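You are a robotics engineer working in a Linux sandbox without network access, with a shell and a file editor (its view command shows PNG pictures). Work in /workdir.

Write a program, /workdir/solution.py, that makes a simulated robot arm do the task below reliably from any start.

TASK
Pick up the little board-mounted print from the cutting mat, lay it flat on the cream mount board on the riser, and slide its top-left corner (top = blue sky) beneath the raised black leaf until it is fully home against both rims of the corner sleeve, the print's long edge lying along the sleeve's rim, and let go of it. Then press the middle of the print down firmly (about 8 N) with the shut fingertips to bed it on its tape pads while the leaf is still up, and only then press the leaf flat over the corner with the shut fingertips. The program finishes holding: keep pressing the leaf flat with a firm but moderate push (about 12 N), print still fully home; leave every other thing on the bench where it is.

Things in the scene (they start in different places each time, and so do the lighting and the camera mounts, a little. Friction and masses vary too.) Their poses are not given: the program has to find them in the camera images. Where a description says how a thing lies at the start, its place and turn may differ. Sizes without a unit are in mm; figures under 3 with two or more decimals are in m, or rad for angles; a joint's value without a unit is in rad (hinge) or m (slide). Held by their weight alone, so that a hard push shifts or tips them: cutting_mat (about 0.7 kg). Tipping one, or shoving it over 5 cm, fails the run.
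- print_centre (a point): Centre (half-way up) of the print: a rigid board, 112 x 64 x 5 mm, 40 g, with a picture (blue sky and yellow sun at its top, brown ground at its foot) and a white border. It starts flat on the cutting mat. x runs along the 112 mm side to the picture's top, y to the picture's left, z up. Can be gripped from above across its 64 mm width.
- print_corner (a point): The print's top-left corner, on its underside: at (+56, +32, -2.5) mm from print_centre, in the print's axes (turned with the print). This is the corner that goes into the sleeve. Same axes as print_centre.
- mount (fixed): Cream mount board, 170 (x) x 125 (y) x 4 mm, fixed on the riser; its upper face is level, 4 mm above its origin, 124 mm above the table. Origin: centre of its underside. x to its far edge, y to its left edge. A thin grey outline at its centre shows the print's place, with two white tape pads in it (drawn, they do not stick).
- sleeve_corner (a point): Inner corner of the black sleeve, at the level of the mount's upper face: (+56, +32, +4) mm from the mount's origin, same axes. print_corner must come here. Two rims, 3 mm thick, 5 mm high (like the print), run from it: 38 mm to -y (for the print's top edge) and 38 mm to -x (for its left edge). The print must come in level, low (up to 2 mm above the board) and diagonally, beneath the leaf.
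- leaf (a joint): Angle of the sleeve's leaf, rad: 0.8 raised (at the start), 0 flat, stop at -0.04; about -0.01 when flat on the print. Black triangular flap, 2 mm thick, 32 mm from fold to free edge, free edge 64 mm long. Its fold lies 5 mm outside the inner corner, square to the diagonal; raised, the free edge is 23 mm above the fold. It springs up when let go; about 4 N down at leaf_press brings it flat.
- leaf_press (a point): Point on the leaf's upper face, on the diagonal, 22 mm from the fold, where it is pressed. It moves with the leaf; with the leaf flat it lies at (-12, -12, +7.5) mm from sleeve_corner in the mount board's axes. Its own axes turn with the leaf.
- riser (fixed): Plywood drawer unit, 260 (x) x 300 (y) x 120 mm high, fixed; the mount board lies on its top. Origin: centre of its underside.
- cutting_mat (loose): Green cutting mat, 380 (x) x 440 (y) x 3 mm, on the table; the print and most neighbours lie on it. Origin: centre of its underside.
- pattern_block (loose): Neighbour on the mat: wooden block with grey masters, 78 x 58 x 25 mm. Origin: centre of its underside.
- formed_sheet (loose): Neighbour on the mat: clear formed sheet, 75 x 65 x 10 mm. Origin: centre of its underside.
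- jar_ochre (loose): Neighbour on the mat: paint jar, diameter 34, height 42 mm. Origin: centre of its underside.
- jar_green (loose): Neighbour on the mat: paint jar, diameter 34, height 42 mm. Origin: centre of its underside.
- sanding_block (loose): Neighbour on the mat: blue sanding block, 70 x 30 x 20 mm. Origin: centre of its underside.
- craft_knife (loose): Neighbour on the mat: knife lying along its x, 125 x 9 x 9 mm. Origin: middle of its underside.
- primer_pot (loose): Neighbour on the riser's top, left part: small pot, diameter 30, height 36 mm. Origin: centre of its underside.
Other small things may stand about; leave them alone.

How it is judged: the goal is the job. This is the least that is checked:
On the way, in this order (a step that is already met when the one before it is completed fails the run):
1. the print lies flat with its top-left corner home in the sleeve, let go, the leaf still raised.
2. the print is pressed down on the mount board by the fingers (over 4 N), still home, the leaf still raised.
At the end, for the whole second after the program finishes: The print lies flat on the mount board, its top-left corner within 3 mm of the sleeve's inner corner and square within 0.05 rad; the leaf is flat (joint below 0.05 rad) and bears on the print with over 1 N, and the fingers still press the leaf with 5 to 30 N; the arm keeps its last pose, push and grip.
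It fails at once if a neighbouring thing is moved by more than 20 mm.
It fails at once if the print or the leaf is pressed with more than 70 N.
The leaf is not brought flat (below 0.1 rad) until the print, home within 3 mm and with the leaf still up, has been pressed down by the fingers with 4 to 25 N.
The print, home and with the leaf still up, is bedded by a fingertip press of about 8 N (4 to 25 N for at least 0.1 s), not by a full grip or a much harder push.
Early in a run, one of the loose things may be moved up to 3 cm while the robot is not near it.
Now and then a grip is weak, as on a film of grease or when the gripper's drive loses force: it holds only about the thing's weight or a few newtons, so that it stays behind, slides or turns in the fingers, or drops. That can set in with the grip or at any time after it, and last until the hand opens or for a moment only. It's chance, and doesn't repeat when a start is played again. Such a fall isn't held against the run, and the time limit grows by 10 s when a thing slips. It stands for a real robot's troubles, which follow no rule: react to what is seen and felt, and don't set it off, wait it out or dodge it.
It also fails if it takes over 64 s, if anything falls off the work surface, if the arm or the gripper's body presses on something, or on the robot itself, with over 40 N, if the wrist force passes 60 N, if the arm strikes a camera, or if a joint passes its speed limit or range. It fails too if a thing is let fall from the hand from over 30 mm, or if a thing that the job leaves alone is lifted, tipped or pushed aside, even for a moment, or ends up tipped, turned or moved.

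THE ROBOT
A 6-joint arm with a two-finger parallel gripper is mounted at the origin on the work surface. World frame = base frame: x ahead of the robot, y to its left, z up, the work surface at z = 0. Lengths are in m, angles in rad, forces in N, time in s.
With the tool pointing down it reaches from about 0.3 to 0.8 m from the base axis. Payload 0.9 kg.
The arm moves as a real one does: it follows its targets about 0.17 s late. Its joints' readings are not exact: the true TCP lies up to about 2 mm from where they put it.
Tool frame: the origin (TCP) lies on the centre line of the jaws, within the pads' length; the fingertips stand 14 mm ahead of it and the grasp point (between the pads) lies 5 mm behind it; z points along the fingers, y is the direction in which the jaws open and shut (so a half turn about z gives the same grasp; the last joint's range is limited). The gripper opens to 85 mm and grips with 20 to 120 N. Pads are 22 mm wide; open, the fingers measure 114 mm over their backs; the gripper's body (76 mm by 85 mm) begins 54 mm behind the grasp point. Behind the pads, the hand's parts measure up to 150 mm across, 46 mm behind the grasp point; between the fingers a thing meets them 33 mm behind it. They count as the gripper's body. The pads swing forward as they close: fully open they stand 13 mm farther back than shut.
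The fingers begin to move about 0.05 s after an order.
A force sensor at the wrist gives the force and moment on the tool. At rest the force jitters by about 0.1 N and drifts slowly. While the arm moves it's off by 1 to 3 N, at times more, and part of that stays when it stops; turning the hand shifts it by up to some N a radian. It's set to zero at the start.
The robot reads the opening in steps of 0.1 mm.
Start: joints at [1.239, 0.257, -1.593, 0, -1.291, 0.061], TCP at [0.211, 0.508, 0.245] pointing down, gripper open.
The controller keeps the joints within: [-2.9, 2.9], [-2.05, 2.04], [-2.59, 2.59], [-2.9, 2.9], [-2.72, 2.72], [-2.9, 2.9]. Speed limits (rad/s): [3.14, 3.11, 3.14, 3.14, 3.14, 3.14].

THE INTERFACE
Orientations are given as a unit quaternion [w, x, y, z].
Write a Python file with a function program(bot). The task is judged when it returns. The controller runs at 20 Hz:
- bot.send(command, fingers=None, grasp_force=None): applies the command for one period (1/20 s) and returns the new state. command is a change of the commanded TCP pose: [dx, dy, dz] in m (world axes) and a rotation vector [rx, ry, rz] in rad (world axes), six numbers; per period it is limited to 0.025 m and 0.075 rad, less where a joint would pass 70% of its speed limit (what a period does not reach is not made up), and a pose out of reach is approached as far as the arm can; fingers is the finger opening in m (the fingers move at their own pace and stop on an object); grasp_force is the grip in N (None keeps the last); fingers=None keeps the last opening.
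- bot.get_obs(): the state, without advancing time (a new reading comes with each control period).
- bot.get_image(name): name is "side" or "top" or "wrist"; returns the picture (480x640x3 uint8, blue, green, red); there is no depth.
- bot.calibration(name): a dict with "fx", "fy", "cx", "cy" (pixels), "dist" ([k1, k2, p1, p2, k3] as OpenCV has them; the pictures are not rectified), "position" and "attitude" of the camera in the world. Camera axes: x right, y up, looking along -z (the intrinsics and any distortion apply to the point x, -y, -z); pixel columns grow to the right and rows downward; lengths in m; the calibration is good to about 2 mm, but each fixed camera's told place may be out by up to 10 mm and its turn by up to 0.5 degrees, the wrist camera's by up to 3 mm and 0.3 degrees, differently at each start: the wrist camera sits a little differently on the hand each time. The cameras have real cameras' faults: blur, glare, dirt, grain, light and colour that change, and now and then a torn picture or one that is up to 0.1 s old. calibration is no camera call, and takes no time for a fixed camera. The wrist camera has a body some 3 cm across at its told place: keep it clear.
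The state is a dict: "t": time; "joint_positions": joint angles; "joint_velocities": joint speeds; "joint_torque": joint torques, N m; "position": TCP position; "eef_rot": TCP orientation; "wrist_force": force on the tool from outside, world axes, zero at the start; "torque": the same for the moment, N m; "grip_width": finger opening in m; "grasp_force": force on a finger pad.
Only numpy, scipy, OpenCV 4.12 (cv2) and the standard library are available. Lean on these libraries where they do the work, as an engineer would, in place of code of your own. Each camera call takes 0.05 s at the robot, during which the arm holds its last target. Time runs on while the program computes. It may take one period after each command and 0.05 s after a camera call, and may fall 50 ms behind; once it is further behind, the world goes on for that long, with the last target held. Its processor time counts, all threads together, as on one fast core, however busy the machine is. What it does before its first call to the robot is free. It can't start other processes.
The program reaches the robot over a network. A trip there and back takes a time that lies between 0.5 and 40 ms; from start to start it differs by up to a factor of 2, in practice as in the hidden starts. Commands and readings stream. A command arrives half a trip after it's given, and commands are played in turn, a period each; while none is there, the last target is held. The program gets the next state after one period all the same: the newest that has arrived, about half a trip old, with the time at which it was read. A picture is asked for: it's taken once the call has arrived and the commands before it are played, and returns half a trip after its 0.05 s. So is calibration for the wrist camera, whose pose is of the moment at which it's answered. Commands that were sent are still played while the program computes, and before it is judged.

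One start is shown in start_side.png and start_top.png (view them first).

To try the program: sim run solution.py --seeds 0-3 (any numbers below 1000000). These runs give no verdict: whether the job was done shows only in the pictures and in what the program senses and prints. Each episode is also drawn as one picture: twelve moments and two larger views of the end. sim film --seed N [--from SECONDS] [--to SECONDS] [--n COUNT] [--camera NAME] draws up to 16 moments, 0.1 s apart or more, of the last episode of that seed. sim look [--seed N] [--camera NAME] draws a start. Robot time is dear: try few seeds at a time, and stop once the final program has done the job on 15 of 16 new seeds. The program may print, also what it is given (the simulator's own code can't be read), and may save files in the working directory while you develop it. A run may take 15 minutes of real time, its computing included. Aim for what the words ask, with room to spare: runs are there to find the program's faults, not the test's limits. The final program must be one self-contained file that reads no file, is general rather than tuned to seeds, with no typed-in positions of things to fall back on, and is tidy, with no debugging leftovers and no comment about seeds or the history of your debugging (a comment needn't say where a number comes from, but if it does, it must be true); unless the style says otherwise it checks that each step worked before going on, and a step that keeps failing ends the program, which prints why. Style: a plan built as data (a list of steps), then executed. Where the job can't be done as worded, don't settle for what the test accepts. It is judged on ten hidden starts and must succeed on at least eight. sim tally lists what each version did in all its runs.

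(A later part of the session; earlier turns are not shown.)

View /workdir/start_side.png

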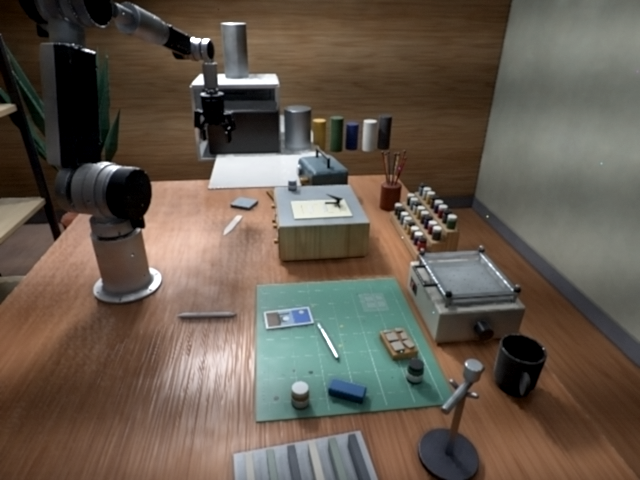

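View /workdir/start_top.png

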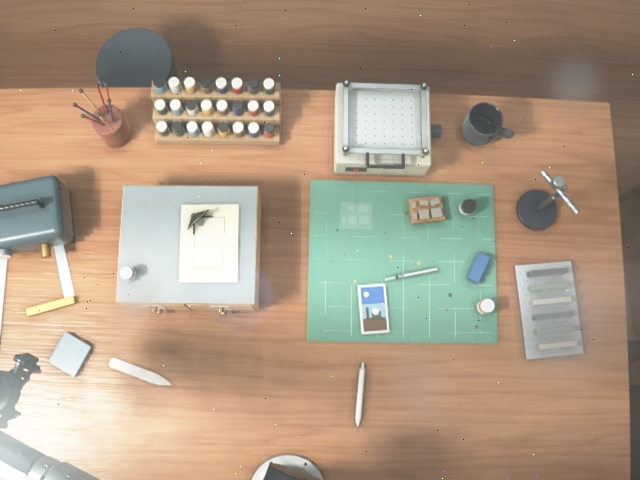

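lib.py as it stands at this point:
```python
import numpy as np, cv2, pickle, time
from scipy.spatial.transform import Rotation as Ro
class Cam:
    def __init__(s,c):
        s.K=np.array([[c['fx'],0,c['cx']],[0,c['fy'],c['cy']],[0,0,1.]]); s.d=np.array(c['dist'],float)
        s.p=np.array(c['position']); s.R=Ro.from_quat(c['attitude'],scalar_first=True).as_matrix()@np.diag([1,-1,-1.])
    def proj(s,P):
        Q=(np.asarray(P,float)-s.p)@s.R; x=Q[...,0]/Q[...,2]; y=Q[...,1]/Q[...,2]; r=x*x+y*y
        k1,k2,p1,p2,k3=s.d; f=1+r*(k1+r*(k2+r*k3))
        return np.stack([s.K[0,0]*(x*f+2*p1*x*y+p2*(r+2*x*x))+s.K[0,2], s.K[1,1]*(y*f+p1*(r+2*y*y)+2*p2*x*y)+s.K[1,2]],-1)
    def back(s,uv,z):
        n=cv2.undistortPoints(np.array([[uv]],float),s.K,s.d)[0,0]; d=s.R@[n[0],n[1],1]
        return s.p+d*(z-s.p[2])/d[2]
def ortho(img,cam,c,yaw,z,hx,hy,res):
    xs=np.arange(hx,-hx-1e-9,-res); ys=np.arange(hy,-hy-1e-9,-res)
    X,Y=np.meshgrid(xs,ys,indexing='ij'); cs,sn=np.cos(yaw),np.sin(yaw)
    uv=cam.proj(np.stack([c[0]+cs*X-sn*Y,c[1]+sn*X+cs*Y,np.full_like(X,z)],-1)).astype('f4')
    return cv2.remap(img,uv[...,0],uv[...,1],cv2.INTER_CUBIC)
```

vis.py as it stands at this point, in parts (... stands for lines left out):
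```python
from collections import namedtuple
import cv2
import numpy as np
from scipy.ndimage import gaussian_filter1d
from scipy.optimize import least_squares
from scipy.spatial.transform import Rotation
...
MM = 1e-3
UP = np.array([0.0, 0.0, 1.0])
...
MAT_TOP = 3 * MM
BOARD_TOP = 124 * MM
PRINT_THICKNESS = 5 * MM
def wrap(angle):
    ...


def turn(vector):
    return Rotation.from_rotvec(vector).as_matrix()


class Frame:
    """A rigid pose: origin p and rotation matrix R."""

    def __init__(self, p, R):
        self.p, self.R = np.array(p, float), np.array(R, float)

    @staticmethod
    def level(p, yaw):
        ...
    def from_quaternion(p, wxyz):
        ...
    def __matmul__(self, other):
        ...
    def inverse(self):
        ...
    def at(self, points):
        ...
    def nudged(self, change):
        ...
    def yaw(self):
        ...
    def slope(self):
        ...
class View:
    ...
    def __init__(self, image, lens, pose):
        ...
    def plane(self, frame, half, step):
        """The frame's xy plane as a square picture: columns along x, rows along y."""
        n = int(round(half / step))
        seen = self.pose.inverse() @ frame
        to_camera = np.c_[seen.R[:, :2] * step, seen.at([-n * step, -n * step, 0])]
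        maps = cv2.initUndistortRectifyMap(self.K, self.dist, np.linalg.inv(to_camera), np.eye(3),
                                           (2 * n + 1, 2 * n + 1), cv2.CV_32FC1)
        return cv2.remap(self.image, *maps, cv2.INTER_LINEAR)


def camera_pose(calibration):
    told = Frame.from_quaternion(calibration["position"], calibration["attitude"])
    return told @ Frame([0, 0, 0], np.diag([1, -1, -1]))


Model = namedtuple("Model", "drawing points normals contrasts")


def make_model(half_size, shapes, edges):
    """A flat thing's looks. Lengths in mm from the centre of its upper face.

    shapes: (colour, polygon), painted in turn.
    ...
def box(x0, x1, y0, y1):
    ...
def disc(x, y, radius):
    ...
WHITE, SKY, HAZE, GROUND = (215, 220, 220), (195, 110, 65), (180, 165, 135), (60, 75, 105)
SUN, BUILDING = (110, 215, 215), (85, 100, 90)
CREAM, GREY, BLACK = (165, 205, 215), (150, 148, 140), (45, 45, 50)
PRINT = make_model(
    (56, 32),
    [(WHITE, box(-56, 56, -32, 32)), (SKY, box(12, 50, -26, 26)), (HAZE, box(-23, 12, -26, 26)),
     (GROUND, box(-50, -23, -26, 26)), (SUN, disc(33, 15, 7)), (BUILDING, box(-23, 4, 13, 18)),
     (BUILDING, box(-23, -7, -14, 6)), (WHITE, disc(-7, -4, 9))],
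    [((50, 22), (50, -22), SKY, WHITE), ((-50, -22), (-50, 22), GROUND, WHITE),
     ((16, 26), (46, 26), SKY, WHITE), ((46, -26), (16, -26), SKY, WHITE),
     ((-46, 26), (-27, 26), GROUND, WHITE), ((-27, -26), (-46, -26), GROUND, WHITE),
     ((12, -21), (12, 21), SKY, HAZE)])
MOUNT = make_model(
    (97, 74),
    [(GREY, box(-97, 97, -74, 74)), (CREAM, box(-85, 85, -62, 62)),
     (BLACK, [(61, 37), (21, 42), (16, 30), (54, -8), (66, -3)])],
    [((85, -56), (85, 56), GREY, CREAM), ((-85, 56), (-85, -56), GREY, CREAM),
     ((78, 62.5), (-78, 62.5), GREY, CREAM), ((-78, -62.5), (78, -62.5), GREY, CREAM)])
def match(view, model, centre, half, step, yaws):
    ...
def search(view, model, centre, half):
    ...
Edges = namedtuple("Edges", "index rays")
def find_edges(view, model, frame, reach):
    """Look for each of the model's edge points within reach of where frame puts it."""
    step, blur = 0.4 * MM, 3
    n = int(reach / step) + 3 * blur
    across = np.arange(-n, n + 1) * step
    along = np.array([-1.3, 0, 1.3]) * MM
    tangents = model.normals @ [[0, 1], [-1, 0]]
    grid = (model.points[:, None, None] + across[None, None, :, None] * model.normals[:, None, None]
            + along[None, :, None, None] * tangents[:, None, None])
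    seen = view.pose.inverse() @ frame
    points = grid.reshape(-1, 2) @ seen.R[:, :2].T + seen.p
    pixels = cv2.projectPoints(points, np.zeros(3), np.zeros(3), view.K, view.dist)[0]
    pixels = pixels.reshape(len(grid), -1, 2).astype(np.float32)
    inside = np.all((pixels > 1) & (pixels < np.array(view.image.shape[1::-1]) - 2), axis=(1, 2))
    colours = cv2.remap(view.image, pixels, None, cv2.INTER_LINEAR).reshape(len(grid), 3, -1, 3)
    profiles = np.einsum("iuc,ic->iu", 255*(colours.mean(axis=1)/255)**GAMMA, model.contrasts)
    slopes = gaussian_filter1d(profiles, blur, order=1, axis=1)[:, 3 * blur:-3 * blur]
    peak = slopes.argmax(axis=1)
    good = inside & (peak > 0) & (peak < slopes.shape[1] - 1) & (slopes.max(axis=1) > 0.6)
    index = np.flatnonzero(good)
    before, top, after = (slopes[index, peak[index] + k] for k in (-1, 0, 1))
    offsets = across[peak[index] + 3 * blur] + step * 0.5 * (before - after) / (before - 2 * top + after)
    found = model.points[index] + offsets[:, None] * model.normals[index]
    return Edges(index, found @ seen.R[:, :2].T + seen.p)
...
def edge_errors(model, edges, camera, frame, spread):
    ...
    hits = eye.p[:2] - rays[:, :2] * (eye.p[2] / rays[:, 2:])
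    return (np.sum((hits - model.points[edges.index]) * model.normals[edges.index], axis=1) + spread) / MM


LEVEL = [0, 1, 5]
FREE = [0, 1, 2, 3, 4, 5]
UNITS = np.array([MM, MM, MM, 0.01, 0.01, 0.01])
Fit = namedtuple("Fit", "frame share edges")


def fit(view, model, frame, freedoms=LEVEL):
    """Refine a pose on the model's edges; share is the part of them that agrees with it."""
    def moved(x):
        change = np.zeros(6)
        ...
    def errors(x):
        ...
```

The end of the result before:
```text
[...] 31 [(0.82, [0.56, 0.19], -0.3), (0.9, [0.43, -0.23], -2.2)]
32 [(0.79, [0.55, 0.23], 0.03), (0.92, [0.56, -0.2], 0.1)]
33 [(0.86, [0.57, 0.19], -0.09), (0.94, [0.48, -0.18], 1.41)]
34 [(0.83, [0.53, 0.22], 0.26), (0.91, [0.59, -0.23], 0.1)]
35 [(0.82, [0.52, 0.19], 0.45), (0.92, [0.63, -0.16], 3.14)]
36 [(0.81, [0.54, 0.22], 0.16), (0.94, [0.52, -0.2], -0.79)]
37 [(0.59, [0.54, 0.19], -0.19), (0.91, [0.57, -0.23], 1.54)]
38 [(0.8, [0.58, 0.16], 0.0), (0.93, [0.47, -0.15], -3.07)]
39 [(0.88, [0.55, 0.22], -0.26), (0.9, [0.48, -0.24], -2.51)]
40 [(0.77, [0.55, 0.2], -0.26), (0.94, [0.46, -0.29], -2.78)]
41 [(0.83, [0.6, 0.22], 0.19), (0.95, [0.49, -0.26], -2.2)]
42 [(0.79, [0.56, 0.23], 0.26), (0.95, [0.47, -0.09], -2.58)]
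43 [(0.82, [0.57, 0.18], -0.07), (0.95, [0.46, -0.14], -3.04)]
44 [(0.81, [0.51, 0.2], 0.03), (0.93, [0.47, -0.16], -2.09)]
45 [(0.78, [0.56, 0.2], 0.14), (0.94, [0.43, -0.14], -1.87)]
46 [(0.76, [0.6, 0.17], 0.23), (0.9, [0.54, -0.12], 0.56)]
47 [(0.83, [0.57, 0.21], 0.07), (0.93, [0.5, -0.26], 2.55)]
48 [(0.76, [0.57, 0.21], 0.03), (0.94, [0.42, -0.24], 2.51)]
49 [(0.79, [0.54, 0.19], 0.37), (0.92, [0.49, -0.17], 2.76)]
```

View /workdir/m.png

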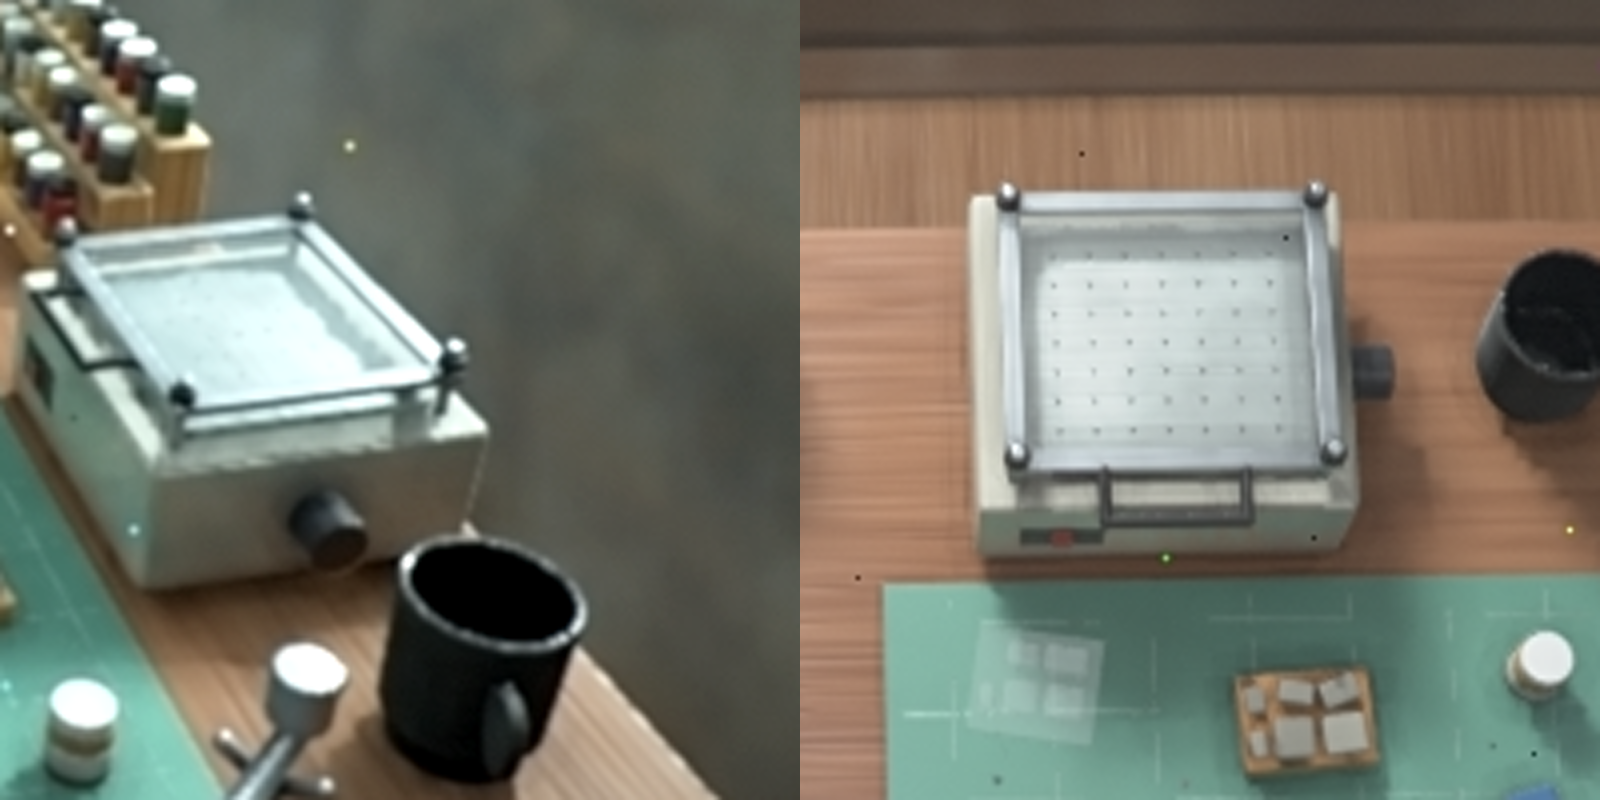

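```bash
cd /workdir; python3 - <<'E'
from lib import *
sh,_=pickle.load(open('d/s1.pkl','rb')); a=Cam(sh['side'][1]); b=Cam(sh['top'][1])
for pa,pb in (((400+75/4,180+362/4),(290+448/4,30+518/4)),((400+180/4,180+392/4),(290+533/4,30+450/4))):
    z=min(np.arange(0,.25,.001),key=lambda z:np.linalg.norm(a.back(pa,z)-b.back(pb,z))); print(a.back(pa,z),b.back(pb,z))
E
cat > solution.py <<'E'
"""Seat a small print in a corner sleeve, bed it down, and hold the sleeve's leaf flat.

The top camera says roughly where things are, the wrist camera measures them, and
touch settles heights and the last millimetre. PLAN, at the end, lists the steps.
"""
from collections import Counter, namedtuple

import cv2
import numpy as np
from scipy.ndimage import gaussian_filter1d
from scipy.optimize import least_squares
from scipy.spatial.transform import Rotation

cv2.setNumThreads(1)

MM = 1e-3
PERIOD = 0.05
UP = np.array([0.0, 0.0, 1.0])

# The things. The mount's and the print's frames sit at the centres of their upper faces.
MAT_TOP = 3 * MM
BOARD_TOP = 124 * MM
THICKNESS = 5 * MM
CORNER = np.array([56, 32, 0]) * MM
PRINT_CORNERS = CORNER * [[1, 1, 0], [1, -1, 0], [-1, -1, 0], [-1, 1, 0]]
PRINT_LEVELS = (MAT_TOP + THICKNESS, BOARD_TOP + THICKNESS)
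INWARD = np.array([1.0, 1.0, 0.0]) / np.sqrt(2)
LEAF_FOLD = CORNER + 5 * MM * INWARD + 7.5 * MM * UP
LEAF_RAISED = 0.8
LEAF_PRESS = 22 * MM

# The hand.
OPEN, GRIPPING, SHUT = 74 * MM, 64 * MM, 0.0
TIPS_AHEAD = {OPEN: 5.0 * MM, GRIPPING: 7.9 * MM, SHUT: 14 * MM}
TIP_HALF_WIDTH = 6 * MM
GRIP_FORCE = 25.0
WRIST_RANGE = 2.86

# The way the job is done.
TRAVEL_HEIGHT = BOARD_TOP + 65 * MM
SURVEY_HEIGHT = BOARD_TOP + 125 * MM
GRIP_PLACES = np.array([-3, -13, -23]) * MM
STAGING = np.array([-22, -22, 0]) * MM
PARKING = np.array([-22, -27, 0]) * MM
HOVER = 0.8 * MM
HOME_GAP, HOME_SKEW = 1.8 * MM, 0.025
BED_FORCE, LEAF_FORCE = 8.0, 12.0
MAX_FAILURES = 3


class StepFailed(Exception):
    pass


def require(condition, complaint):
    if not condition:
        raise StepFailed(complaint)


# ---------------------------------------------------------------- geometry

def wrap(angle):
    return (angle + np.pi) % (2 * np.pi) - np.pi


def turn(vector):
    return Rotation.from_rotvec(vector).as_matrix()


def at_height(point, z):
    return np.array([point[0], point[1], z])


class Frame:
    """A rigid pose: origin p and rotation matrix R."""

    def __init__(self, p, R):
        self.p, self.R = np.array(p, float), np.array(R, float)

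    @staticmethod
    def level(p, yaw):
        return Frame(p, turn(yaw * UP))

    @staticmethod
    def flipped(p, wxyz):
        """A reported pose, given half a turn about x: z up for the hand, OpenCV axes for a camera."""
        return Frame(p, Rotation.from_quat(wxyz, scalar_first=True).as_matrix() * [1, -1, -1])

    def __matmul__(self, other):
        return Frame(self.at(other.p), self.R @ other.R)

    def inverse(self):
        return Frame(-self.p @ self.R, self.R.T)

    def at(self, points):
        return np.asarray(points, float) @ self.R.T + self.p

    def nudged(self, change):
        """Moved in its own axes by a shift (mm) and a rotation vector (0.01 rad)."""
        return self @ Frame(change[:3] * MM, turn(change[3:] * 0.01))

    @property
    def lean(self):
        """The rotation vector that takes the vertical to this frame's z axis."""
        return Rotation.align_vectors(self.R[:, 2], UP)[0].as_rotvec()

    @property
    def slope(self):
        return np.linalg.norm(self.lean)

    @property
    def yaw(self):
        x = turn(-self.lean) @ self.R[:, 0]
        return np.arctan2(x[1], x[0])


# ------------------------------------------------------------------ vision

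Model = namedtuple("Model", "drawing points normals")
Edges = namedtuple("Edges", "points normals rays")
Match = namedtuple("Match", "score frame")
Fit = namedtuple("Fit", "frame share edges")
LEVEL, FREE = [0, 1, 5], [0, 1, 2, 3, 4, 5]


def make_model(half_size, shapes, edges):
    """A flat thing's looks, in mm: coloured polygons, and edges whose left side is the lighter."""
    drawing = np.zeros((2 * half_size[1] + 1, 2 * half_size[0] + 1, 3), np.uint8)
    for colour, polygon in shapes:
        cv2.fillPoly(drawing, [np.int32(np.add(polygon, half_size))], colour)
    points, normals = [], []
    for start, end in edges:
        along = np.subtract(end, start)
        length = np.linalg.norm(along)
        for point in np.linspace(start, end, int(length / 4) + 1):
            points.append(point * MM)
            normals.append([-along[1] / length, along[0] / length])
    return Model(drawing, np.array(points), np.array(normals))


def box(x0, x1, y0, y1):
    return [(x0, y0), (x1, y0), (x1, y1), (x0, y1)]


def disc(x, y, radius):
    return cv2.ellipse2Poly((x, y), (radius, radius), 0, 0, 360, 20)


WHITE, SKY, HAZE, GROUND = (215, 220, 220), (195, 110, 65), (180, 165, 135), (60, 75, 105)
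SUN, BUILDING = (110, 215, 215), (85, 100, 90)
CREAM, GREY, BLACK = (165, 205, 215), (150, 148, 140), (45, 45, 50)

PRINT = make_model(
    (56, 32),
    [(WHITE, box(-56, 56, -32, 32)), (SKY, box(12, 50, -26, 26)), (HAZE, box(-23, 12, -26, 26)),
     (GROUND, box(-50, -23, -26, 26)), (SUN, disc(33, 15, 7)), (BUILDING, box(-23, 4, 13, 18)),
     (BUILDING, box(-23, -7, -14, 6)), (WHITE, disc(-7, -4, 9))],
    [((50, 22), (50, -22)), ((-49.8, -22), (-49.8, 22)), ((16, 26), (46, 26)), ((46, -26), (16, -26)),
     ((-46, 25.8), (-27, 25.8)), ((-27, -25.8), (-46, -25.8)), ((12, -21), (12, 21))])

MOUNT = make_model(
    (97, 74),
    [(GREY, box(-97, 97, -74, 74)), (CREAM, box(-85, 85, -62, 62)),
     (BLACK, [(61, 37), (21, 42), (16, 30), (54, -8), (66, -3)])],
    [((85, -56), (85, 56)), ((-85, 56), (-85, -56)), ((78, 62.5), (-78, 62.5)), ((-78, -62.5), (78, -62.5))])


class View:
    """A picture with its lens and the camera's pose."""

    def __init__(self, image, lens, pose):
        self.image, self.pose = cv2.medianBlur(image, 3), pose
        self.K = np.array([[lens["fx"], 0, lens["cx"]], [0, lens["fy"], lens["cy"]], [0, 0, 1.0]])
        self.dist = np.array(lens["dist"], float)

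    def aim(self, z):
        """Where the optical axis meets the level plane at z."""
        axis = self.pose.R[:, 2]
        return self.pose.p + axis * (z - self.pose.p[2]) / axis[2]

    def plane(self, frame, half, step):
        """The frame's xy plane as a square picture: columns along x, rows along y."""
        n = int(round(half / step))
        seen = self.pose.inverse() @ frame
        to_camera = np.c_[seen.R[:, :2] * step, seen.at([-n * step, -n * step, 0])]
        maps = cv2.initUndistortRectifyMap(self.K, self.dist, np.linalg.inv(to_camera), np.eye(3),
                                           (2 * n + 1, 2 * n + 1), cv2.CV_32FC1)
        return cv2.remap(self.image, *maps, cv2.INTER_LINEAR)


def correlate(view, model, frames, half, step):
    """The best match of the model's drawing in squares about the given frames."""
    template = cv2.resize(model.drawing, None, fx=MM / step, fy=MM / step, interpolation=cv2.INTER_AREA)
    template = cv2.GaussianBlur(template, (0, 0), 0.7)
    matches = []
    for frame in frames:
        square = cv2.GaussianBlur(view.plane(frame, half, step), (0, 0), 0.6)
        scores = cv2.matchTemplate(square, template, cv2.TM_CCOEFF_NORMED)
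        _, score, _, corner = cv2.minMaxLoc(scores)
        offset = (np.array(corner) - (np.array(scores.shape[::-1]) - 1) / 2) * step
        matches.append(Match(score, Frame(frame.at([*offset, 0]), frame.R)))
    return max(matches, key=lambda m: m.score)


def match_near(view, model, frame):
    """Match the model within about 15 mm and 12 degrees of frame."""
    size = max(model.drawing.shape) * MM
    turned = [frame @ Frame.level([0, 0, 0], yaw) for yaw in np.radians(np.arange(-12, 13, 2))]
    return correlate(view, model, turned, 0.65 * size, size / 75)


def search(view, model, heights):
    """Match the model anywhere in the middle of the view, at any yaw, lying at one of the heights."""
    size = max(model.drawing.shape) * MM
    matches = []
    for z in heights:
        half = min(0.55, 0.7 * (view.pose.p[2] - z))
        turned = [Frame.level(view.aim(z), yaw) for yaw in np.radians(np.arange(0, 360, 15))]
        matches.append(match_near(view, model, correlate(view, model, turned, half, size / 26).frame))
    return max(matches, key=lambda m: m.score)


def find_edges(view, model, frame, reach):
    """Look for each of the model's edge points within reach of where frame puts it."""
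    step, blur, margin = 0.4 * MM, 3, 9
    n = int(reach / step) + margin
    across = np.arange(-n, n + 1) * step
    along = np.array([-1.3, 0, 1.3]) * MM
    tangents = model.normals @ [[0, 1], [-1, 0]]
    grid = (model.points[:, None, None] + across[None, None, :, None] * model.normals[:, None, None]
            + along[None, :, None, None] * tangents[:, None, None])
    seen = view.pose.inverse() @ frame
    pixels = cv2.projectPoints(grid.reshape(-1, 2) @ seen.R[:, :2].T + seen.p,
                               np.zeros(3), np.zeros(3), view.K, view.dist)[0]
    pixels = pixels.reshape(len(grid), -1, 2).astype(np.float32)
    inside = np.all((pixels > 1) & (pixels < np.array(view.image.shape[1::-1]) - 2), axis=(1, 2))
    grey = cv2.cvtColor(view.image, cv2.COLOR_BGR2GRAY).astype(np.float32)
    profiles = cv2.remap(grey, pixels, None, cv2.INTER_LINEAR).reshape(len(grid), len(along), -1).mean(axis=1)
    slopes = gaussian_filter1d(profiles, blur, order=1, axis=1)[:, margin:-margin]
    peak = slopes.argmax(axis=1)
    good = np.flatnonzero(inside & (peak > 0) & (peak < slopes.shape[1] - 1) & (slopes.max(axis=1) > 0.5))
    before, top, after = (slopes[good, peak[good] + k] for k in (-1, 0, 1))
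    offsets = across[peak[good] + margin] + step * 0.5 * (before - after) / (before - 2 * top + after)
    found = model.points[good] + offsets[:, None] * model.normals[good]
    return Edges(model.points[good], model.normals[good], found @ seen.R[:, :2].T + seen.p)


def edge_errors(edges, camera, frame, spread):
    """Distances (mm) of found edges from the model's, given that blur widens light areas by spread."""
    eye = frame.inverse() @ camera
    rays = edges.rays @ eye.R.T
    hits = eye.p[:2] - rays[:, :2] * (eye.p[2] / rays[:, 2:])
    return np.sum((hits - edges.points) * edges.normals, axis=1) / MM + spread


def fit(view, model, frame, freedoms=LEVEL):
    """Refine a pose on the model's edges; share is the part of them that agrees with the result."""
    def moved(x):
        change = np.zeros(6)
        change[freedoms] = x[1:]
        return frame.nudged(change)

    def errors(x):
        return edge_errors(edges, view.pose, moved(x), x[0])

    for reach, loss in ((5 * MM, "soft_l1"), (2.5 * MM, "cauchy")):
        edges = find_edges(view, model, frame, reach)
        if len(edges.points) < 12:
            return Fit(frame, 0.0, edges)
        x = least_squares(lambda x: np.r_[errors(x), np.full(9, 0.5 * x[0]), 0.02 * x[1:]],
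                          np.zeros(1 + len(freedoms)), loss=loss, f_scale=0.4, max_nfev=15, ftol=1e-4).x
        agree = np.abs(errors(x)) < 0.9
        frame = moved(x)
    return Fit(frame, agree.sum() / len(model.points), Edges(*(part[agree] for part in edges)))


def calibrate(sightings, camera_on_hand, frame):
    """Solve for the camera's seat on the hand and a level thing's pose from (hand pose, edges) pairs."""
    expected = np.array([2, 2, 2, 0.3, 0.3, 0.3, 0.3])

    def unpack(x):
        return camera_on_hand.nudged(x[:6]), frame.nudged(np.r_[x[7:9], 0, 0, 0, x[9]])

    def errors(x):
        seat, thing = unpack(x)
        return np.concatenate([edge_errors(edges, hand @ seat, thing, x[6]) for hand, edges in sightings]
                              + [x[:7] / expected])

    return unpack(least_squares(errors, np.zeros(10), ftol=1e-5).x)


def clearest_grip(view, frame):
    """The place along the print where the ground under both fingers looks barest."""
    half = 75
    picture = cv2.medianBlur(view.plane(frame, half * MM, MM), 7).astype(float) + 10
    y, x = np.abs(np.mgrid[-half:half + 1, -half:half + 1])
    colour = picture / picture.sum(axis=2, keepdims=True)
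    around = (x > 60) | (y > 36)
    foreign = np.linalg.norm(colour - np.median(colour[around], axis=0), axis=2) > 0.07
    lanes = foreign[(y[:, 0] > 36) & (y[:, 0] < 52)].mean(axis=0)
    clutter = [lanes[np.abs(np.arange(-half, half + 1) - place / MM) < 14].mean() for place in GRIP_PLACES]
    return GRIP_PLACES[np.argmin(clutter + 2.0 * np.abs(GRIP_PLACES))]


# --------------------------------------------------------------------- arm

def speed_profile(duration, ramp):
    """The shares of a move made in successive periods: ramp up, cruise for the rest, ramp down."""
    weights = np.convolve(np.ones(max(int(np.ceil(duration / PERIOD)), ramp)), np.ones(ramp))
    return weights / weights.sum()


class Arm:
    """Motion, touch and pictures. The target is a position, an unwrapped yaw and a lean."""

    def __init__(self, bot):
        self.bot, self.state = bot, bot.get_obs()
        self.lens = bot.calibration("wrist")
        self.camera = self.hand.inverse() @ Frame.flipped(self.lens["position"], self.lens["attitude"])
        self.p, self.lean = self.hand.p, self.hand.lean
        base, wrist = self.state["joint_positions"][[0, 5]]
        self.yaw = base - wrist + wrap(self.hand.yaw - base + wrist)
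        self.side_offset = np.hypot(*self.p[:2]) * np.sin(base - np.arctan2(self.p[1], self.p[0]))
        self.fingers = OPEN
        self.force_zero = np.zeros(3)

    @property
    def hand(self):
        return Frame.flipped(self.state["position"], self.state["eef_rot"])

    @property
    def force(self):
        return self.state["wrist_force"] - self.force_zero

    @property
    def width(self):
        return self.state["grip_width"]

    def base_angle(self, p):
        return np.arctan2(p[1], p[0]) + np.arcsin(self.side_offset / np.hypot(p[0], p[1]))

    def wrist_angle(self, p, yaw):
        """The last joint's angle for the hand pointing down at p with this yaw."""
        return wrap(self.base_angle(p) - yaw)

    def step(self, shift=0.0, dyaw=0.0, dlean=0.0):
        before = turn(self.lean) @ turn(self.yaw * UP)
        self.p, self.yaw, self.lean = self.p + shift, self.yaw + dyaw, self.lean + dlean
        rotation = Rotation.from_matrix(turn(self.lean) @ turn(self.yaw * UP) @ before.T).as_rotvec()
        self.state = self.bot.send(np.r_[np.zeros(3) + shift, rotation], self.fingers, GRIP_FORCE)

    def settle(self):
        """Wait until the arm has all but stopped."""
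        for count in range(20):
            before = self.state["position"]
            self.step()
            if (count >= 4 and np.linalg.norm(self.state["position"] - before) < 0.15 * MM
                    and np.abs(self.state["joint_velocities"]).max() < 0.02):
                return

    def move(self, *path, yaw=None, lean=0.0, speed=0.4, check=None, settle=True):
        """Pass through the points with rounded corners, turning meanwhile; check runs each period."""
        yaw = self.yaw if yaw is None else self.base_angle(path[-1]) - np.clip(
            self.wrist_angle(path[-1], yaw), -WRIST_RANGE, WRIST_RANGE)
        dyaw, dlean = yaw - self.yaw, lean - self.lean
        dwrist = self.base_angle(path[-1]) - self.base_angle(self.p) - dyaw
        angle = max(np.hypot(dyaw, np.linalg.norm(dlean)), 0.9 * abs(dwrist))
        parts = [(0, np.outer(speed_profile(angle / 1.35, 4 if angle > 0.05 else 1), np.r_[0, 0, 0, dyaw, dlean]))]
        start = 0
        for leg in np.diff([self.p, *path], axis=0):
            length = np.linalg.norm(leg)
            ramp = int(np.clip(np.sqrt(length / 1.5) / PERIOD, 1, 6))
            shares = speed_profile(length / speed, ramp)
            parts.append((start, np.outer(shares, np.r_[leg, 0, 0, 0, 0])))
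            start += len(shares) - ramp // 2
        steps = np.zeros((max(first + len(part) for first, part in parts), 7))
        for first, part in parts:
            steps[first:first + len(part)] += part
        for step in steps:
            self.step(step[:3], step[3], step[4:])
            if check:
                check()
        if settle:
            self.settle()

    def shift(self, offset, **options):
        self.move(self.p + offset, lean=self.lean, **options)

    def tare(self):
        readings = []
        for _ in range(3):
            self.step()
            readings.append(self.state["wrist_force"])
        self.force_zero = np.mean(readings, axis=0)

    def glide(self, p, speed, **options):
        """A move that should meet nothing; it stops if it does."""
        def unhindered():
            if np.linalg.norm(self.force) > 8:
                self.move(self.hand.p, lean=self.lean)
                raise StepFailed("the hand met something on its way")

        self.force_zero = self.state["wrist_force"]
        self.move(p, speed=speed, check=unhindered, **options)

    def touch(self, direction, distance, speed=5 * MM, threshold=2.0):
        """Creep until something pushes back. Returns the TCP position there, or None."""
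        self.tare()
        moving = int(distance / (speed * PERIOD))
        for count in range(moving + 4):
            self.step(direction * speed * PERIOD * (count < moving))
            if -self.force @ direction > threshold:
                return self.hand.p
        return None

    def press(self, force, distance):
        """Push down until the force has stayed near the given one for 0.4 s."""
        floor, steady = self.p[2] - distance, 0
        for _ in range(100):
            error = force - self.force[2]
            steady = steady + 1 if abs(error) < 1.0 else 0
            if steady >= 8:
                return
            require(self.p[2] > floor, "nothing pushes back")
            self.step(-UP * np.clip(0.018 * error, -0.2, 0.2) * MM * (abs(error) > 0.4))
        raise StepFailed("the push does not settle")

    def set_fingers(self, opening):
        """Order an opening and wait until the fingers stand still."""
        self.fingers = opening
        for count in range(30):
            before = self.width
            self.step()
            if count >= 4 and abs(self.width - before) < 0.15 * MM:
                return

    def look(self, name="wrist"):
        image = self.bot.get_image(name)
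        self.state = self.bot.get_obs()
        if name == "wrist":
            return View(image, self.lens, self.hand @ self.camera)
        told = self.bot.calibration(name)
        return View(image, told, Frame.flipped(told["position"], told["attitude"]))


# ------------------------------------------------------------------- steps

class Job:
    """The arm and what is known of the scene."""

    def __init__(self, bot):
        self.arm = Arm(bot)
        self.start = self.arm.p
        self.mount = None       # the mount's frame
        self.print = None       # the print's frame where it last lay
        self.held = None        # the print's frame in the hand's
        self.held_look = None   # the same by sight alone, just after gripping
        self.bed_height = None  # TCP height with the shut fingertips on the print
        self.failures = Counter()


def measure(arm, estimate, least_share):
    """Apply estimate (view -> Fit) to wrist pictures until one fits well; None if none does."""
    for _ in range(2):
        result = estimate(arm.look())
        if result.share >= least_share:
            return result
    return None


def travel(arm, p, yaw=None, **options):
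    """Go to p by way of a height that clears everything on the bench."""
    z = max(p[2], TRAVEL_HEIGHT)
    if arm.p[2] < TRAVEL_HEIGHT - 5 * MM:
        arm.move(at_height(arm.p, min(arm.p[2] + 55 * MM, z)), settle=False, **options)
        arm.move(at_height(arm.p, z), at_height(p, z), p, yaw=yaw, **options)
    else:
        arm.move(at_height(p, z), p, yaw=yaw, **options)


def grip_yaw(arm, frame):
    """The hand's yaw for gripping: the print's own if the wrist reaches it, else half a turn off."""
    reachable = abs(arm.wrist_angle(frame.p, frame.yaw)) < WRIST_RANGE
    return frame.yaw if reachable else frame.yaw + np.pi


def hand_for(job, print_frame):
    """The hand's pose that brings the held print to the given frame."""
    return print_frame @ job.held.inverse()


def over_board(job, offset, height, yaw=0.0):
    """The frame of a print that floats this high over the board, offset from home."""
    return job.mount @ Frame.level(offset + (THICKNESS + height) * UP, yaw)


def check_grip(job):
    """Check that the print still sits in the fingers as it was gripped."""
    arm = job.arm
    require(abs(arm.width - GRIPPING) < 2.5 * MM, "the print has slipped from the fingers")
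    seen = measure(arm, lambda view: fit(view, PRINT, arm.hand @ job.held_look, FREE), 0.55)
    require(seen, "the print is no longer where it was gripped")
    change = (arm.hand @ job.held_look).inverse() @ seen.frame
    print(f"  in the fingers it has moved {np.linalg.norm(change.p) / MM:.1f} mm and tilted {change.slope:.3f} rad")
    require(change.slope < 0.035 and np.linalg.norm(change.p) < 3 * MM, "the print has shifted in the fingers")


def check_home(job):
    """Check from above that the print lies home in the sleeve."""
    arm, home = job.arm, over_board(job, np.zeros(3), 0)
    seen = measure(arm, lambda view: fit(view, PRINT, home), 0.5)
    require(seen, "the print is not seen lying in its place")
    job.print = seen.frame
    gap = (home.inverse() @ seen.frame).at(CORNER) - CORNER
    skew = wrap(seen.frame.yaw - home.yaw)
    print(f"  corner off by ({gap[0] / MM:.1f}, {gap[1] / MM:.1f}) mm, skew {skew:.3f} rad")
    require(np.linalg.norm(gap) < HOME_GAP and abs(skew) < HOME_SKEW, "the print is not home")


def spot_mount(job):
    camera = ("top", "side")[job.failures[measure_mount] % 2]
    job.mount = search(job.arm.look(camera), MOUNT, [BOARD_TOP]).frame
    require(0.3 < np.hypot(*job.mount.p[:2]) < 0.8, f"the {camera} camera shows no mount board within reach")


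def measure_mount(job):
    """Two looks with the hand turned between them give both the mount's pose and the camera's seat."""
    arm, sightings = job.arm, []
    for twist, height in ((1.0, SURVEY_HEIGHT), (0.0, SURVEY_HEIGHT - 25 * MM)):
        yaw = job.mount.yaw + twist * np.sign(wrap(arm.yaw - job.mount.yaw))
        travel(arm, at_height(job.mount.p, height), yaw)
        seen = measure(arm, lambda view: fit(view, MOUNT, search(view, MOUNT, [BOARD_TOP]).frame), 0.6)
        require(seen, "the wrist camera does not make out the mount board")
        job.mount = seen.frame
        sightings.append((arm.hand, seen.edges))
    arm.camera, job.mount = calibrate(sightings, arm.camera, job.mount)


def spot_print(job):
    """Look for the print from where the arm is, and then with the arm out of the way."""
    arm = job.arm
    for place in (arm.p, job.mount.p, job.start):
        if place is not arm.p or arm.p[2] < TRAVEL_HEIGHT + 20 * MM:
            travel(arm, at_height(place, SURVEY_HEIGHT))
        for camera in ("top", "wrist"):
            found = search(arm.look(camera), PRINT, PRINT_LEVELS)
            if found.score > 0.72:
                job.print = found.frame
                return
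    raise StepFailed("the print is nowhere to be seen face up")


def lying_pose(view, guess):
    """Fit the print freely, then as lying level if it does so on the bench or the riser."""
    free = fit(view, PRINT, guess, FREE)
    free = fit(view, PRINT, free.frame, FREE) if free.frame.slope > 0.1 else free
    z = min(PRINT_LEVELS, key=lambda level: abs(level - free.frame.p[2]))
    if free.frame.slope > 0.08 or abs(free.frame.p[2] - z) > 9 * MM:
        return free
    sight = free.frame.p - view.pose.p
    return fit(view, PRINT, Frame.level(view.pose.p + sight * (z - view.pose.p[2]) / sight[2], free.frame.yaw))


def measure_print(job):
    arm = job.arm
    arm.fingers = OPEN
    travel(arm, at_height(job.print.p, TRAVEL_HEIGHT), grip_yaw(arm, job.print))
    seen = measure(arm, lambda view: lying_pose(view, search(view, PRINT, PRINT_LEVELS).frame), 0.6)
    require(seen, "the wrist camera does not make out the print")
    job.print = seen.frame


def grip_print(job):
    """Take a close look, feel for the surface with the open fingertips, and close just above it."""
    arm = job.arm
    yaw = grip_yaw(arm, job.print)
    if abs(wrap(yaw - arm.yaw)) > 0.5:
        arm.move(arm.p, yaw=yaw)
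    arm.move(job.print.at([0, 0, 50 * MM]), yaw=yaw, lean=job.print.lean)
    view = arm.look()
    seen = lying_pose(view, match_near(view, PRINT, job.print).frame)
    require(seen.share > 0.55, "the print is not where it was seen")
    lying = job.print = seen.frame
    require(lying.slope < 0.6, "the print leans too steeply to be gripped")

    normal = lying.R[:, 2]
    yaw = arm.yaw + wrap(2 * (lying.yaw - arm.yaw)) / 2
    landing = lying.at([clearest_grip(view, lying), 0, TIPS_AHEAD[OPEN] - THICKNESS])
    arm.move(landing + 45 * MM * normal, yaw=yaw, lean=lying.lean, settle=False)
    arm.glide(landing + 4 * MM * normal, 0.06, lean=lying.lean)
    contact = arm.touch(-normal, 11 * MM)
    if contact is not None:
        depth = (contact - landing) @ normal
        require(depth < 3.5 * MM, "a fingertip has landed on something")
        landing = landing + depth * normal
    arm.move(landing + (TIPS_AHEAD[GRIPPING] - TIPS_AHEAD[OPEN] + HOVER) * normal, lean=lying.lean)
    arm.set_fingers(SHUT)
    require(abs(arm.width - GRIPPING) < 2.5 * MM, "the fingers did not close on the print")

    seen = measure(arm, lambda view: fit(view, PRINT, match_near(view, PRINT, lying).frame, FREE), 0.55)
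    require(seen, "the print is not seen between the fingers")
    job.held_look = arm.hand.inverse() @ seen.frame
    job.held = Frame.level(at_height(job.held_look.p, THICKNESS - HOVER - TIPS_AHEAD[GRIPPING]), job.held_look.yaw)


def lift_print(job):
    """Lift a little, first backing out from under the leaf if need be, and see that the print came."""
    arm = job.arm
    if np.linalg.norm(job.print.at(PRINT_CORNERS) - job.mount.at(CORNER), axis=1).min() < 27 * MM:
        arm.shift(1.0 * MM * UP)
        arm.shift(job.mount.R @ STAGING, speed=0.06, settle=False)
    arm.shift(12 * MM * UP, speed=0.06)
    check_grip(job)


def carry_print(job):
    """Bring the print over the board, short of the leaf."""
    arm = job.arm

    def still_held():
        require(arm.width > 3 * MM, "the print has dropped")

    goal = over_board(job, STAGING, 12 * MM)
    if abs(job.held.yaw) > np.pi / 2:
        # Held end for end: park it at a yaw that the wrist can reach from both ends.
        parking = job.mount.at(PARKING)
        wrist = arm.wrist_angle(parking, job.mount.yaw)
        least = np.pi - WRIST_RANGE + 0.05
        goal = over_board(job, PARKING, 12 * MM, wrist - np.copysign(max(abs(wrist), least), wrist))
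    hand = hand_for(job, goal)
    if np.linalg.norm(hand.p - arm.p) < 15 * MM and abs(wrap(hand.yaw - arm.yaw)) < 0.5:
        arm.move(hand.p, yaw=hand.yaw)
    else:
        travel(arm, at_height(hand.p, TRAVEL_HEIGHT), hand.yaw, check=still_held, settle=False)
        arm.move(hand.p, speed=0.2, check=still_held)
    job.print = goal @ Frame.level(-12 * MM * UP, 0)


def lower_print(job):
    """Feel for the board with the print, and float it just above."""
    arm = job.arm
    check_grip(job)
    resting = hand_for(job, job.print).p
    arm.glide(resting + 3.5 * MM * UP, 0.05)
    contact = arm.touch(-UP, 8 * MM)
    require(contact is not None, "the print does not meet the board")
    arm.move(at_height(arm.p, contact[2] + HOVER))
    require(abs(job.held.yaw) < np.pi / 2, "the wrist could only reach the print end for end")

    guess = arm.hand @ job.held
    guess = Frame.level(at_height(guess.p, BOARD_TOP + THICKNESS + arm.hand.p[2] - contact[2]), guess.yaw)
    seen = measure(arm, lambda view: fit(view, PRINT, guess), 0.55)
    require(seen, "the print is not seen level over the board")
    job.held = arm.hand.inverse() @ seen.frame


def slide_home(job):
    """Slide in diagonally, then feel for each rim in turn and end against both."""
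    arm = job.arm
    ahead, left = job.mount.R[:, 0], job.mount.R[:, 1]
    short = 2 * MM
    hand = hand_for(job, over_board(job, np.array([-short, -short, 0]), HOVER))
    job.print = over_board(job, np.zeros(3), 0)
    arm.glide(at_height(hand.p, arm.p[2]), 0.035, yaw=hand.yaw)
    top = arm.touch(ahead, short + 2.5 * MM, 3.5 * MM)
    if top is not None:
        arm.shift(((top - arm.p) @ ahead - 0.6 * MM) * ahead)
    side = arm.touch(left, short + 2.5 * MM, 3.5 * MM)
    if top is not None:
        arm.shift(((top - arm.p) @ ahead + 0.5 * MM) * ahead)
    felt = ["not felt" if p is None else f"{((p - hand.p) @ axis - short) / MM:+.1f} mm from where seen"
            for p, axis in ((top, ahead), (side, left))]
    print(f"  top rim {felt[0]}, left rim {felt[1]}")


def let_go(job):
    arm = job.arm
    arm.set_fingers(OPEN)
    require(arm.width > OPEN - 2 * MM, "the fingers did not open")
    arm.shift(10 * MM * UP, speed=0.06, settle=False)
    arm.move(job.mount.at([0, 0, 55 * MM]))
    check_home(job)


def bed_print(job):
    arm = job.arm
    arm.set_fingers(SHUT)
    on_print = job.print.p + TIPS_AHEAD[SHUT] * UP
    arm.glide(on_print + 3.5 * MM * UP, 0.08)
    arm.tare()
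    arm.press(BED_FORCE, 9 * MM)
    job.bed_height = arm.hand.p[2]
    print(f"  pressed with {arm.force[2]:.1f} N")
    arm.shift(5 * MM * UP, speed=0.03, settle=False)
    arm.move(job.mount.at([0, 0, 60 * MM]))
    check_home(job)


def press_leaf(job):
    """Follow the leaf's arc down with the fingertips, so that they need not slide on it, and hold."""
    arm = job.arm
    radius = LEAF_PRESS + TIP_HALF_WIDTH

    def tips_on_leaf(angle):
        tips = LEAF_FOLD - (radius * np.cos(angle) - TIP_HALF_WIDTH) * INWARD + radius * np.sin(angle) * UP
        return at_height(job.mount.at(tips), job.bed_height + tips[2] - THICKNESS)

    above = tips_on_leaf(LEAF_RAISED) + 12 * MM * UP
    arm.move(at_height(arm.p, above[2] + 5 * MM), above, yaw=job.mount.yaw - np.pi / 4)
    arm.tare()
    arm.move(tips_on_leaf(LEAF_RAISED), speed=0.03, settle=False)
    for angle in np.linspace(LEAF_RAISED, 0.07, 26):
        arm.step(tips_on_leaf(angle) - arm.p)
        require(np.linalg.norm(arm.force) < 20, "the leaf does not give way")
    arm.settle()
    arm.press(LEAF_FORCE, 7 * MM)
    rise = arm.hand.p[2] - tips_on_leaf(0)[2]
    print(f"  holding with {arm.force[2]:.1f} N, {rise / MM:+.1f} mm from a flat leaf's height")
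    require(-1.5 * MM < rise < 1.0 * MM, "the fingertips do not rest on a flat leaf")


def back_off(job):
    """After a failed step: set down whatever is still in the fingers, and rise clear."""
    arm = job.arm
    arm.move(arm.hand.p, lean=arm.lean)
    if arm.fingers == SHUT and arm.width > 3 * MM:
        contact = arm.touch(-job.print.R[:, 2], 20 * MM, 10 * MM, threshold=3.0)
        if contact is not None:
            arm.move(contact, lean=arm.lean, settle=False)
        arm.set_fingers(OPEN)
    if arm.p[2] < TRAVEL_HEIGHT:
        arm.shift(15 * MM * arm.hand.R[:, 2], speed=0.1, settle=False)
        arm.move(at_height(arm.p, max(arm.p[2], TRAVEL_HEIGHT)), settle=False)


Step = namedtuple("Step", "name action resume_at")

PLAN = [
    Step("spot the mount", spot_mount, spot_mount),
    Step("measure the mount", measure_mount, spot_mount),
    Step("spot the print", spot_print, spot_print),
    Step("measure the print", measure_print, spot_print),
    Step("grip the print", grip_print, measure_print),
    Step("lift the print", lift_print, measure_print),
    Step("carry the print", carry_print, spot_print),
    Step("lower the print", lower_print, measure_print),
    Step("slide it home", slide_home, measure_print),
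    Step("let go", let_go, measure_print),
    Step("bed the print", bed_print, measure_print),
    Step("press the leaf", press_leaf, press_leaf),
]


def program(bot):
    job = Job(bot)
    actions = [step.action for step in PLAN]
    index = 0
    while index < len(PLAN):
        step = PLAN[index]
        print(f"{job.arm.state['t']:4.1f} s  {step.name}")
        try:
            step.action(job)
            index += 1
        except StepFailed as reason:
            print(f"  failed: {reason}")
            job.failures[step.action] += 1
            back_off(job)
            if job.failures[step.action] >= MAX_FAILURES:
                print(f"Giving up: '{step.name}' has failed {MAX_FAILURES} times, last because {reason}.")
                return
            index = actions.index(step.resume_at)
    print(f"{job.arm.state['t']:4.1f} s  done: holding the leaf flat")
E
cat > rec.txt <<'E'


_program = program
def program(bot):
    import pickle, time
    np.set_printoptions(precision=2, suppress=True)
    class Rec:
        def __init__(s): s.log=[]; s.pics=[]; s.cal={}
        def send(s,c,f=None,g=None):
            o=bot.send(c,f,g); s.log.append((np.array(c),f,o)); return o
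        def get_obs(s): return bot.get_obs()
        def calibration(s,n): s.cal[n]=bot.calibration(n); return s.cal[n]
        def get_image(s,n):
            im=bot.get_image(n); s.pics.append((n,im,bot.get_obs())); return im
    r=Rec(); g=globals(); f0=fit; c0=calibrate; cg0=clearest_grip
    def f1(v,m,fr,fd=LEVEL):
        x=f0(v,m,fr,fd); print('      fit',len(r.pics)-1,'P' if m is PRINT else 'M',len(fd),x.frame.p*1e3,'%.3f'%x.frame.yaw,x.frame.lean[:2]*100,'%.2f'%x.share); return x
    def c1(s,c,f):
        a,b=c0(s,c,f); print('      cal',(a.p-c.p)*1e3,Rotation.from_matrix(a.R@c.R.T).as_rotvec()*100,b.p*1e3,'%.3f'%b.yaw); return a,b
    def cg(v,f):
        x=cg0(v,f); print('      grip at',x); return x
    if VERB: g['fit']=f1
    g['calibrate']=c1; g['clearest_grip']=cg
    try: _program(r)
    finally:
        name='d/run_%d.pkl'%(time.time()*100%1e8); print(name)
        pickle.dump((r.log,r.pics,r.cal),open(name,'wb'))
E
cat > go.sh <<'E'
(cat solution.py; echo "VERB=${2:-0}"; cat rec.txt) > dev.py; sim run dev.py --seeds $1
E
sh go.sh 1 1
```

```text
[ 0.72511282 -0.22823735  0.099     ] [ 0.71567872 -0.22600569  0.099     ]
[ 0.76582194 -0.27865023  0.106     ] [ 0.75308852 -0.27553498  0.106     ]
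seed 1: stopped at 12.75 s: the program stopped with an error, or used up its computing time (12.75 s, 0.74 s of it while the program computed)
  peaks (forces smoothed over 0.04 s; joint_speed as a share of its limit): {'wrist_N': 8.51, 'joint_speed': 0.41}
  printed:
    Traceback (most recent call last):
      File "/workdir/dev.py", line 797, in program
        try: _program(r)
             ~~~~~~~~^^^
      File "/workdir/dev.py", line 762, in program
        step.action(job)
        ~~~~~~~~~~~^^^^^
      File "/workdir/dev.py", line 634, in carry_print
        travel(arm, at_height(hand.p, TRAVEL_HEIGHT), hand.yaw, check=still_held, settle=False)
        ~~~~~~^^^^^^^^^^^^^^^^^^^^^^^^^^^^^^^^^^^^^^^^^^^^^^^^^^^^^^^^^^^^^^^^^^^^^^^^^^^^^^^^^
      File "/workdir/dev.py", line 475, in travel
        arm.move(at_height(arm.p, min(arm.p[2] + 55 * MM, z)), settle=False, **options)
        ~~~~~~~~^^^^^^^^^^^^^^^^^^^^^^^^^^^^^^^^^^^^^^^^^^^^^^^^^^^^^^^^^^^^^^^^^^^^^^^
    TypeError: program.Arm.move() got multiple values for keyword argument 'settle'
     0.0 s  spot the mount
     0.1 s  measure the mount
          fit 1 M 3 [538.73 201.84 124.  ] 0.122 [0. 0.] 0.93
          fit 2 M 3 [539.79 203.74 124.  ] 0.122 [0. 0.] 0.94
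          cal [ 1.32 -2.02  0.78] [-0.    0.01  0.04] [541.04 201.84 124.  ] 0.123
     4.0 s  spot the print
     4.1 s  measure the print
          fit 4 P 6 [ 484.33 -110.42    7.14] -2.142 [2.78 1.95] 1.00
          fit 4 P 3 [ 484.15 -110.44    8.  ] -2.144 [0. 0.] 1.00
     7.0 s  grip the print
          fit 5 P 6 [ 483.66 -110.45    8.2 ] -2.145 [-0.44 -0.02] 1.00
          fit 5 P 3 [ 483.7  -110.42    8.  ] -2.144 [0. 0.] 1.00
          grip at -0.003
          fit 6 P 6 [ 482.68 -110.36    9.11] -2.143 [-2.    0.66] 0.95
    12.1 s  lift the print
          fit 7 P 6 [ 482.77 -110.29   21.21] -2.143 [-1.77  0.68] 0.97
      in the fingers it has moved 0.4 mm and tilted 0.002 rad
    12.7 s  carry the print
    d/run_21366708.pkl
seed 1 drawn, picture: /workdir/pics/film_4_1.png
1 run
```

```bash
cd /workdir; python3 - <<'E'
s=open('solution.py').read()
s=s.replace('''def travel(arm, p, yaw=None, **options):''','''def travel(arm, p, yaw=None, check=None, settle=True):''')
s=s.replace('''        arm.move(at_height(arm.p, min(arm.p[2] + 55 * MM, z)), settle=False, **options)
        arm.move(at_height(arm.p, z), at_height(p, z), p, yaw=yaw, **options)
    else:
        arm.move(at_height(p, z), p, yaw=yaw, **options)
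''','''        arm.move(at_height(arm.p, min(arm.p[2] + 55 * MM, z)), check=check, settle=False)
    arm.move(at_height(arm.p, max(arm.p[2], TRAVEL_HEIGHT)), at_height(p, z), p, yaw=yaw, check=check, settle=settle)
''')
open('solution.py','w').write(s)
E
sh go.sh 1 1
```

```text
seed 1: ran (56.21 s, 0.98 s of it while the program computed)
  peaks (forces smoothed over 0.04 s; joint_speed as a share of its limit): {'wrist_N': 18.68, 'joint_speed': 0.41}
  printed:
     0.0 s  spot the mount
     0.1 s  measure the mount
          fit 1 M 3 [538.77 201.91 124.  ] 0.121 [0. 0.] 0.95
          fit 2 M 3 [539.75 203.72 124.  ] 0.122 [0. 0.] 0.94
          cal [ 1.41 -1.91  0.68] [-0.02  0.07  0.04] [540.98 201.9  124.  ] 0.123
     4.0 s  spot the print
     4.2 s  measure the print
          fit 4 P 6 [ 484.48 -110.32    7.08] -2.142 [2.59 1.63] 1.00
          fit 4 P 3 [ 484.28 -110.34    8.  ] -2.145 [0. 0.] 1.00
     7.1 s  grip the print
          fit 5 P 6 [ 483.79 -110.49    8.09] -2.146 [-0.32  0.1 ] 1.00
          fit 5 P 3 [ 483.8  -110.48    8.  ] -2.145 [0. 0.] 1.00
          grip at -0.003
          fit 6 P 6 [ 482.89 -110.36    8.91] -2.144 [-1.91  0.59] 0.95
    12.2 s  lift the print
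          fit 7 P 6 [ 482.75 -110.47   21.47] -2.145 [-1.82  0.67] 0.95
      in the fingers it has moved 0.9 mm and tilted 0.001 rad
    12.8 s  carry the print
    15.7 s  lower the print
          fit 8 P 6 [524.22 177.25 146.8 ] 0.118 [ 1.1 -3.4] 1.00
      in the fingers it has moved 4.2 mm and tilted 0.015 rad
      failed: the print has shifted in the fingers
    18.6 s  measure the print
          fit 9 P 6 [523.99 177.37 133.9 ] 0.119 [ 1.09 -2.86] 1.00
          fit 9 P 3 [522.2  177.54 129.  ] 0.122 [0. 0.] 1.00
    19.2 s  grip the print
          fit 10 P 6 [523.67 177.55 132.74] 0.119 [ 1.2  -2.65] 1.00
          fit 10 P 3 [522.29 177.74 129.  ] 0.122 [0. 0.] 1.00
          grip at -0.003
          fit 11 P 6 [524.52 177.41 132.89] 0.119 [ 1.23 -2.88] 1.00
    23.8 s  lift the print
          fit 12 P 6 [524.31 177.36 144.37] 0.120 [ 1.01 -2.8 ] 0.98
      in the fingers it has moved 0.1 mm and tilted 0.002 rad
    24.5 s  carry the print
    25.2 s  lower the print
          fit 13 P 6 [522.04 177.62 145.37] 0.123 [ 1.21 -2.86] 1.00
      in the fingers it has moved 0.3 mm and tilted 0.000 rad
          fit 14 P 3 [520.28 178.06 129.  ] 0.129 [0. 0.] 0.98
    27.6 s  slide it home
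      failed: the hand met something on its way
    29.6 s  measure the print
          fit 15 P 6 [523.42 179.78 133.07] 0.120 [ 0.81 -2.5 ] 0.95
          fit 15 P 3 [521.52 179.52 129.  ] 0.121 [0. 0.] 0.95
    30.4 s  grip the print
          fit 16 P 6 [522.73 179.3  133.08] 0.118 [ 1.19 -2.77] 1.00
          fit 16 P 3 [521.19 179.49 129.  ] 0.121 [0. 0.] 1.00
          grip at -0.003
          fit 17 P 6 [523.58 179.2  133.3 ] 0.118 [ 1.3  -2.97] 1.00
    35.2 s  lift the print
          fit 18 P 6 [523.18 179.18 144.67] 0.118 [ 1.1  -2.92] 0.98
      in the fingers it has moved 0.2 mm and tilted 0.002 rad
    35.9 s  carry the print
    36.5 s  lower the print
          fit 19 P 6 [521.76 178.53 145.73] 0.124 [ 1.02 -3.04] 1.00
      in the fingers it has moved 0.2 mm and tilted 0.003 rad
          fit 20 P 3 [519.81 178.17 128.82] 0.129 [0. 0.] 0.93
    38.8 s  slide it home
      top rim not felt, left rim +0.7 mm from where seen
    42.9 s  let go
          fit 21 P 3 [540.52 202.08 129.  ] 0.104 [0. 0.] 0.87
      corner off by (0.1, -0.8) mm, skew -0.019 rad
    44.3 s  bed the print
      pressed with 7.5 N
          fit 22 P 3 [539.95 201.85 129.  ] 0.102 [0. 0.] 0.62
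      corner off by (-0.4, -1.1) mm, skew -0.021 rad
    49.3 s  press the leaf
      holding with 11.4 N, -0.4 mm from a flat leaf's height
    54.9 s  done: holding the leaf flat
    d/run_21373531.pkl
seed 1 drawn, picture: /workdir/pics/film_5_1.png
1 run
```

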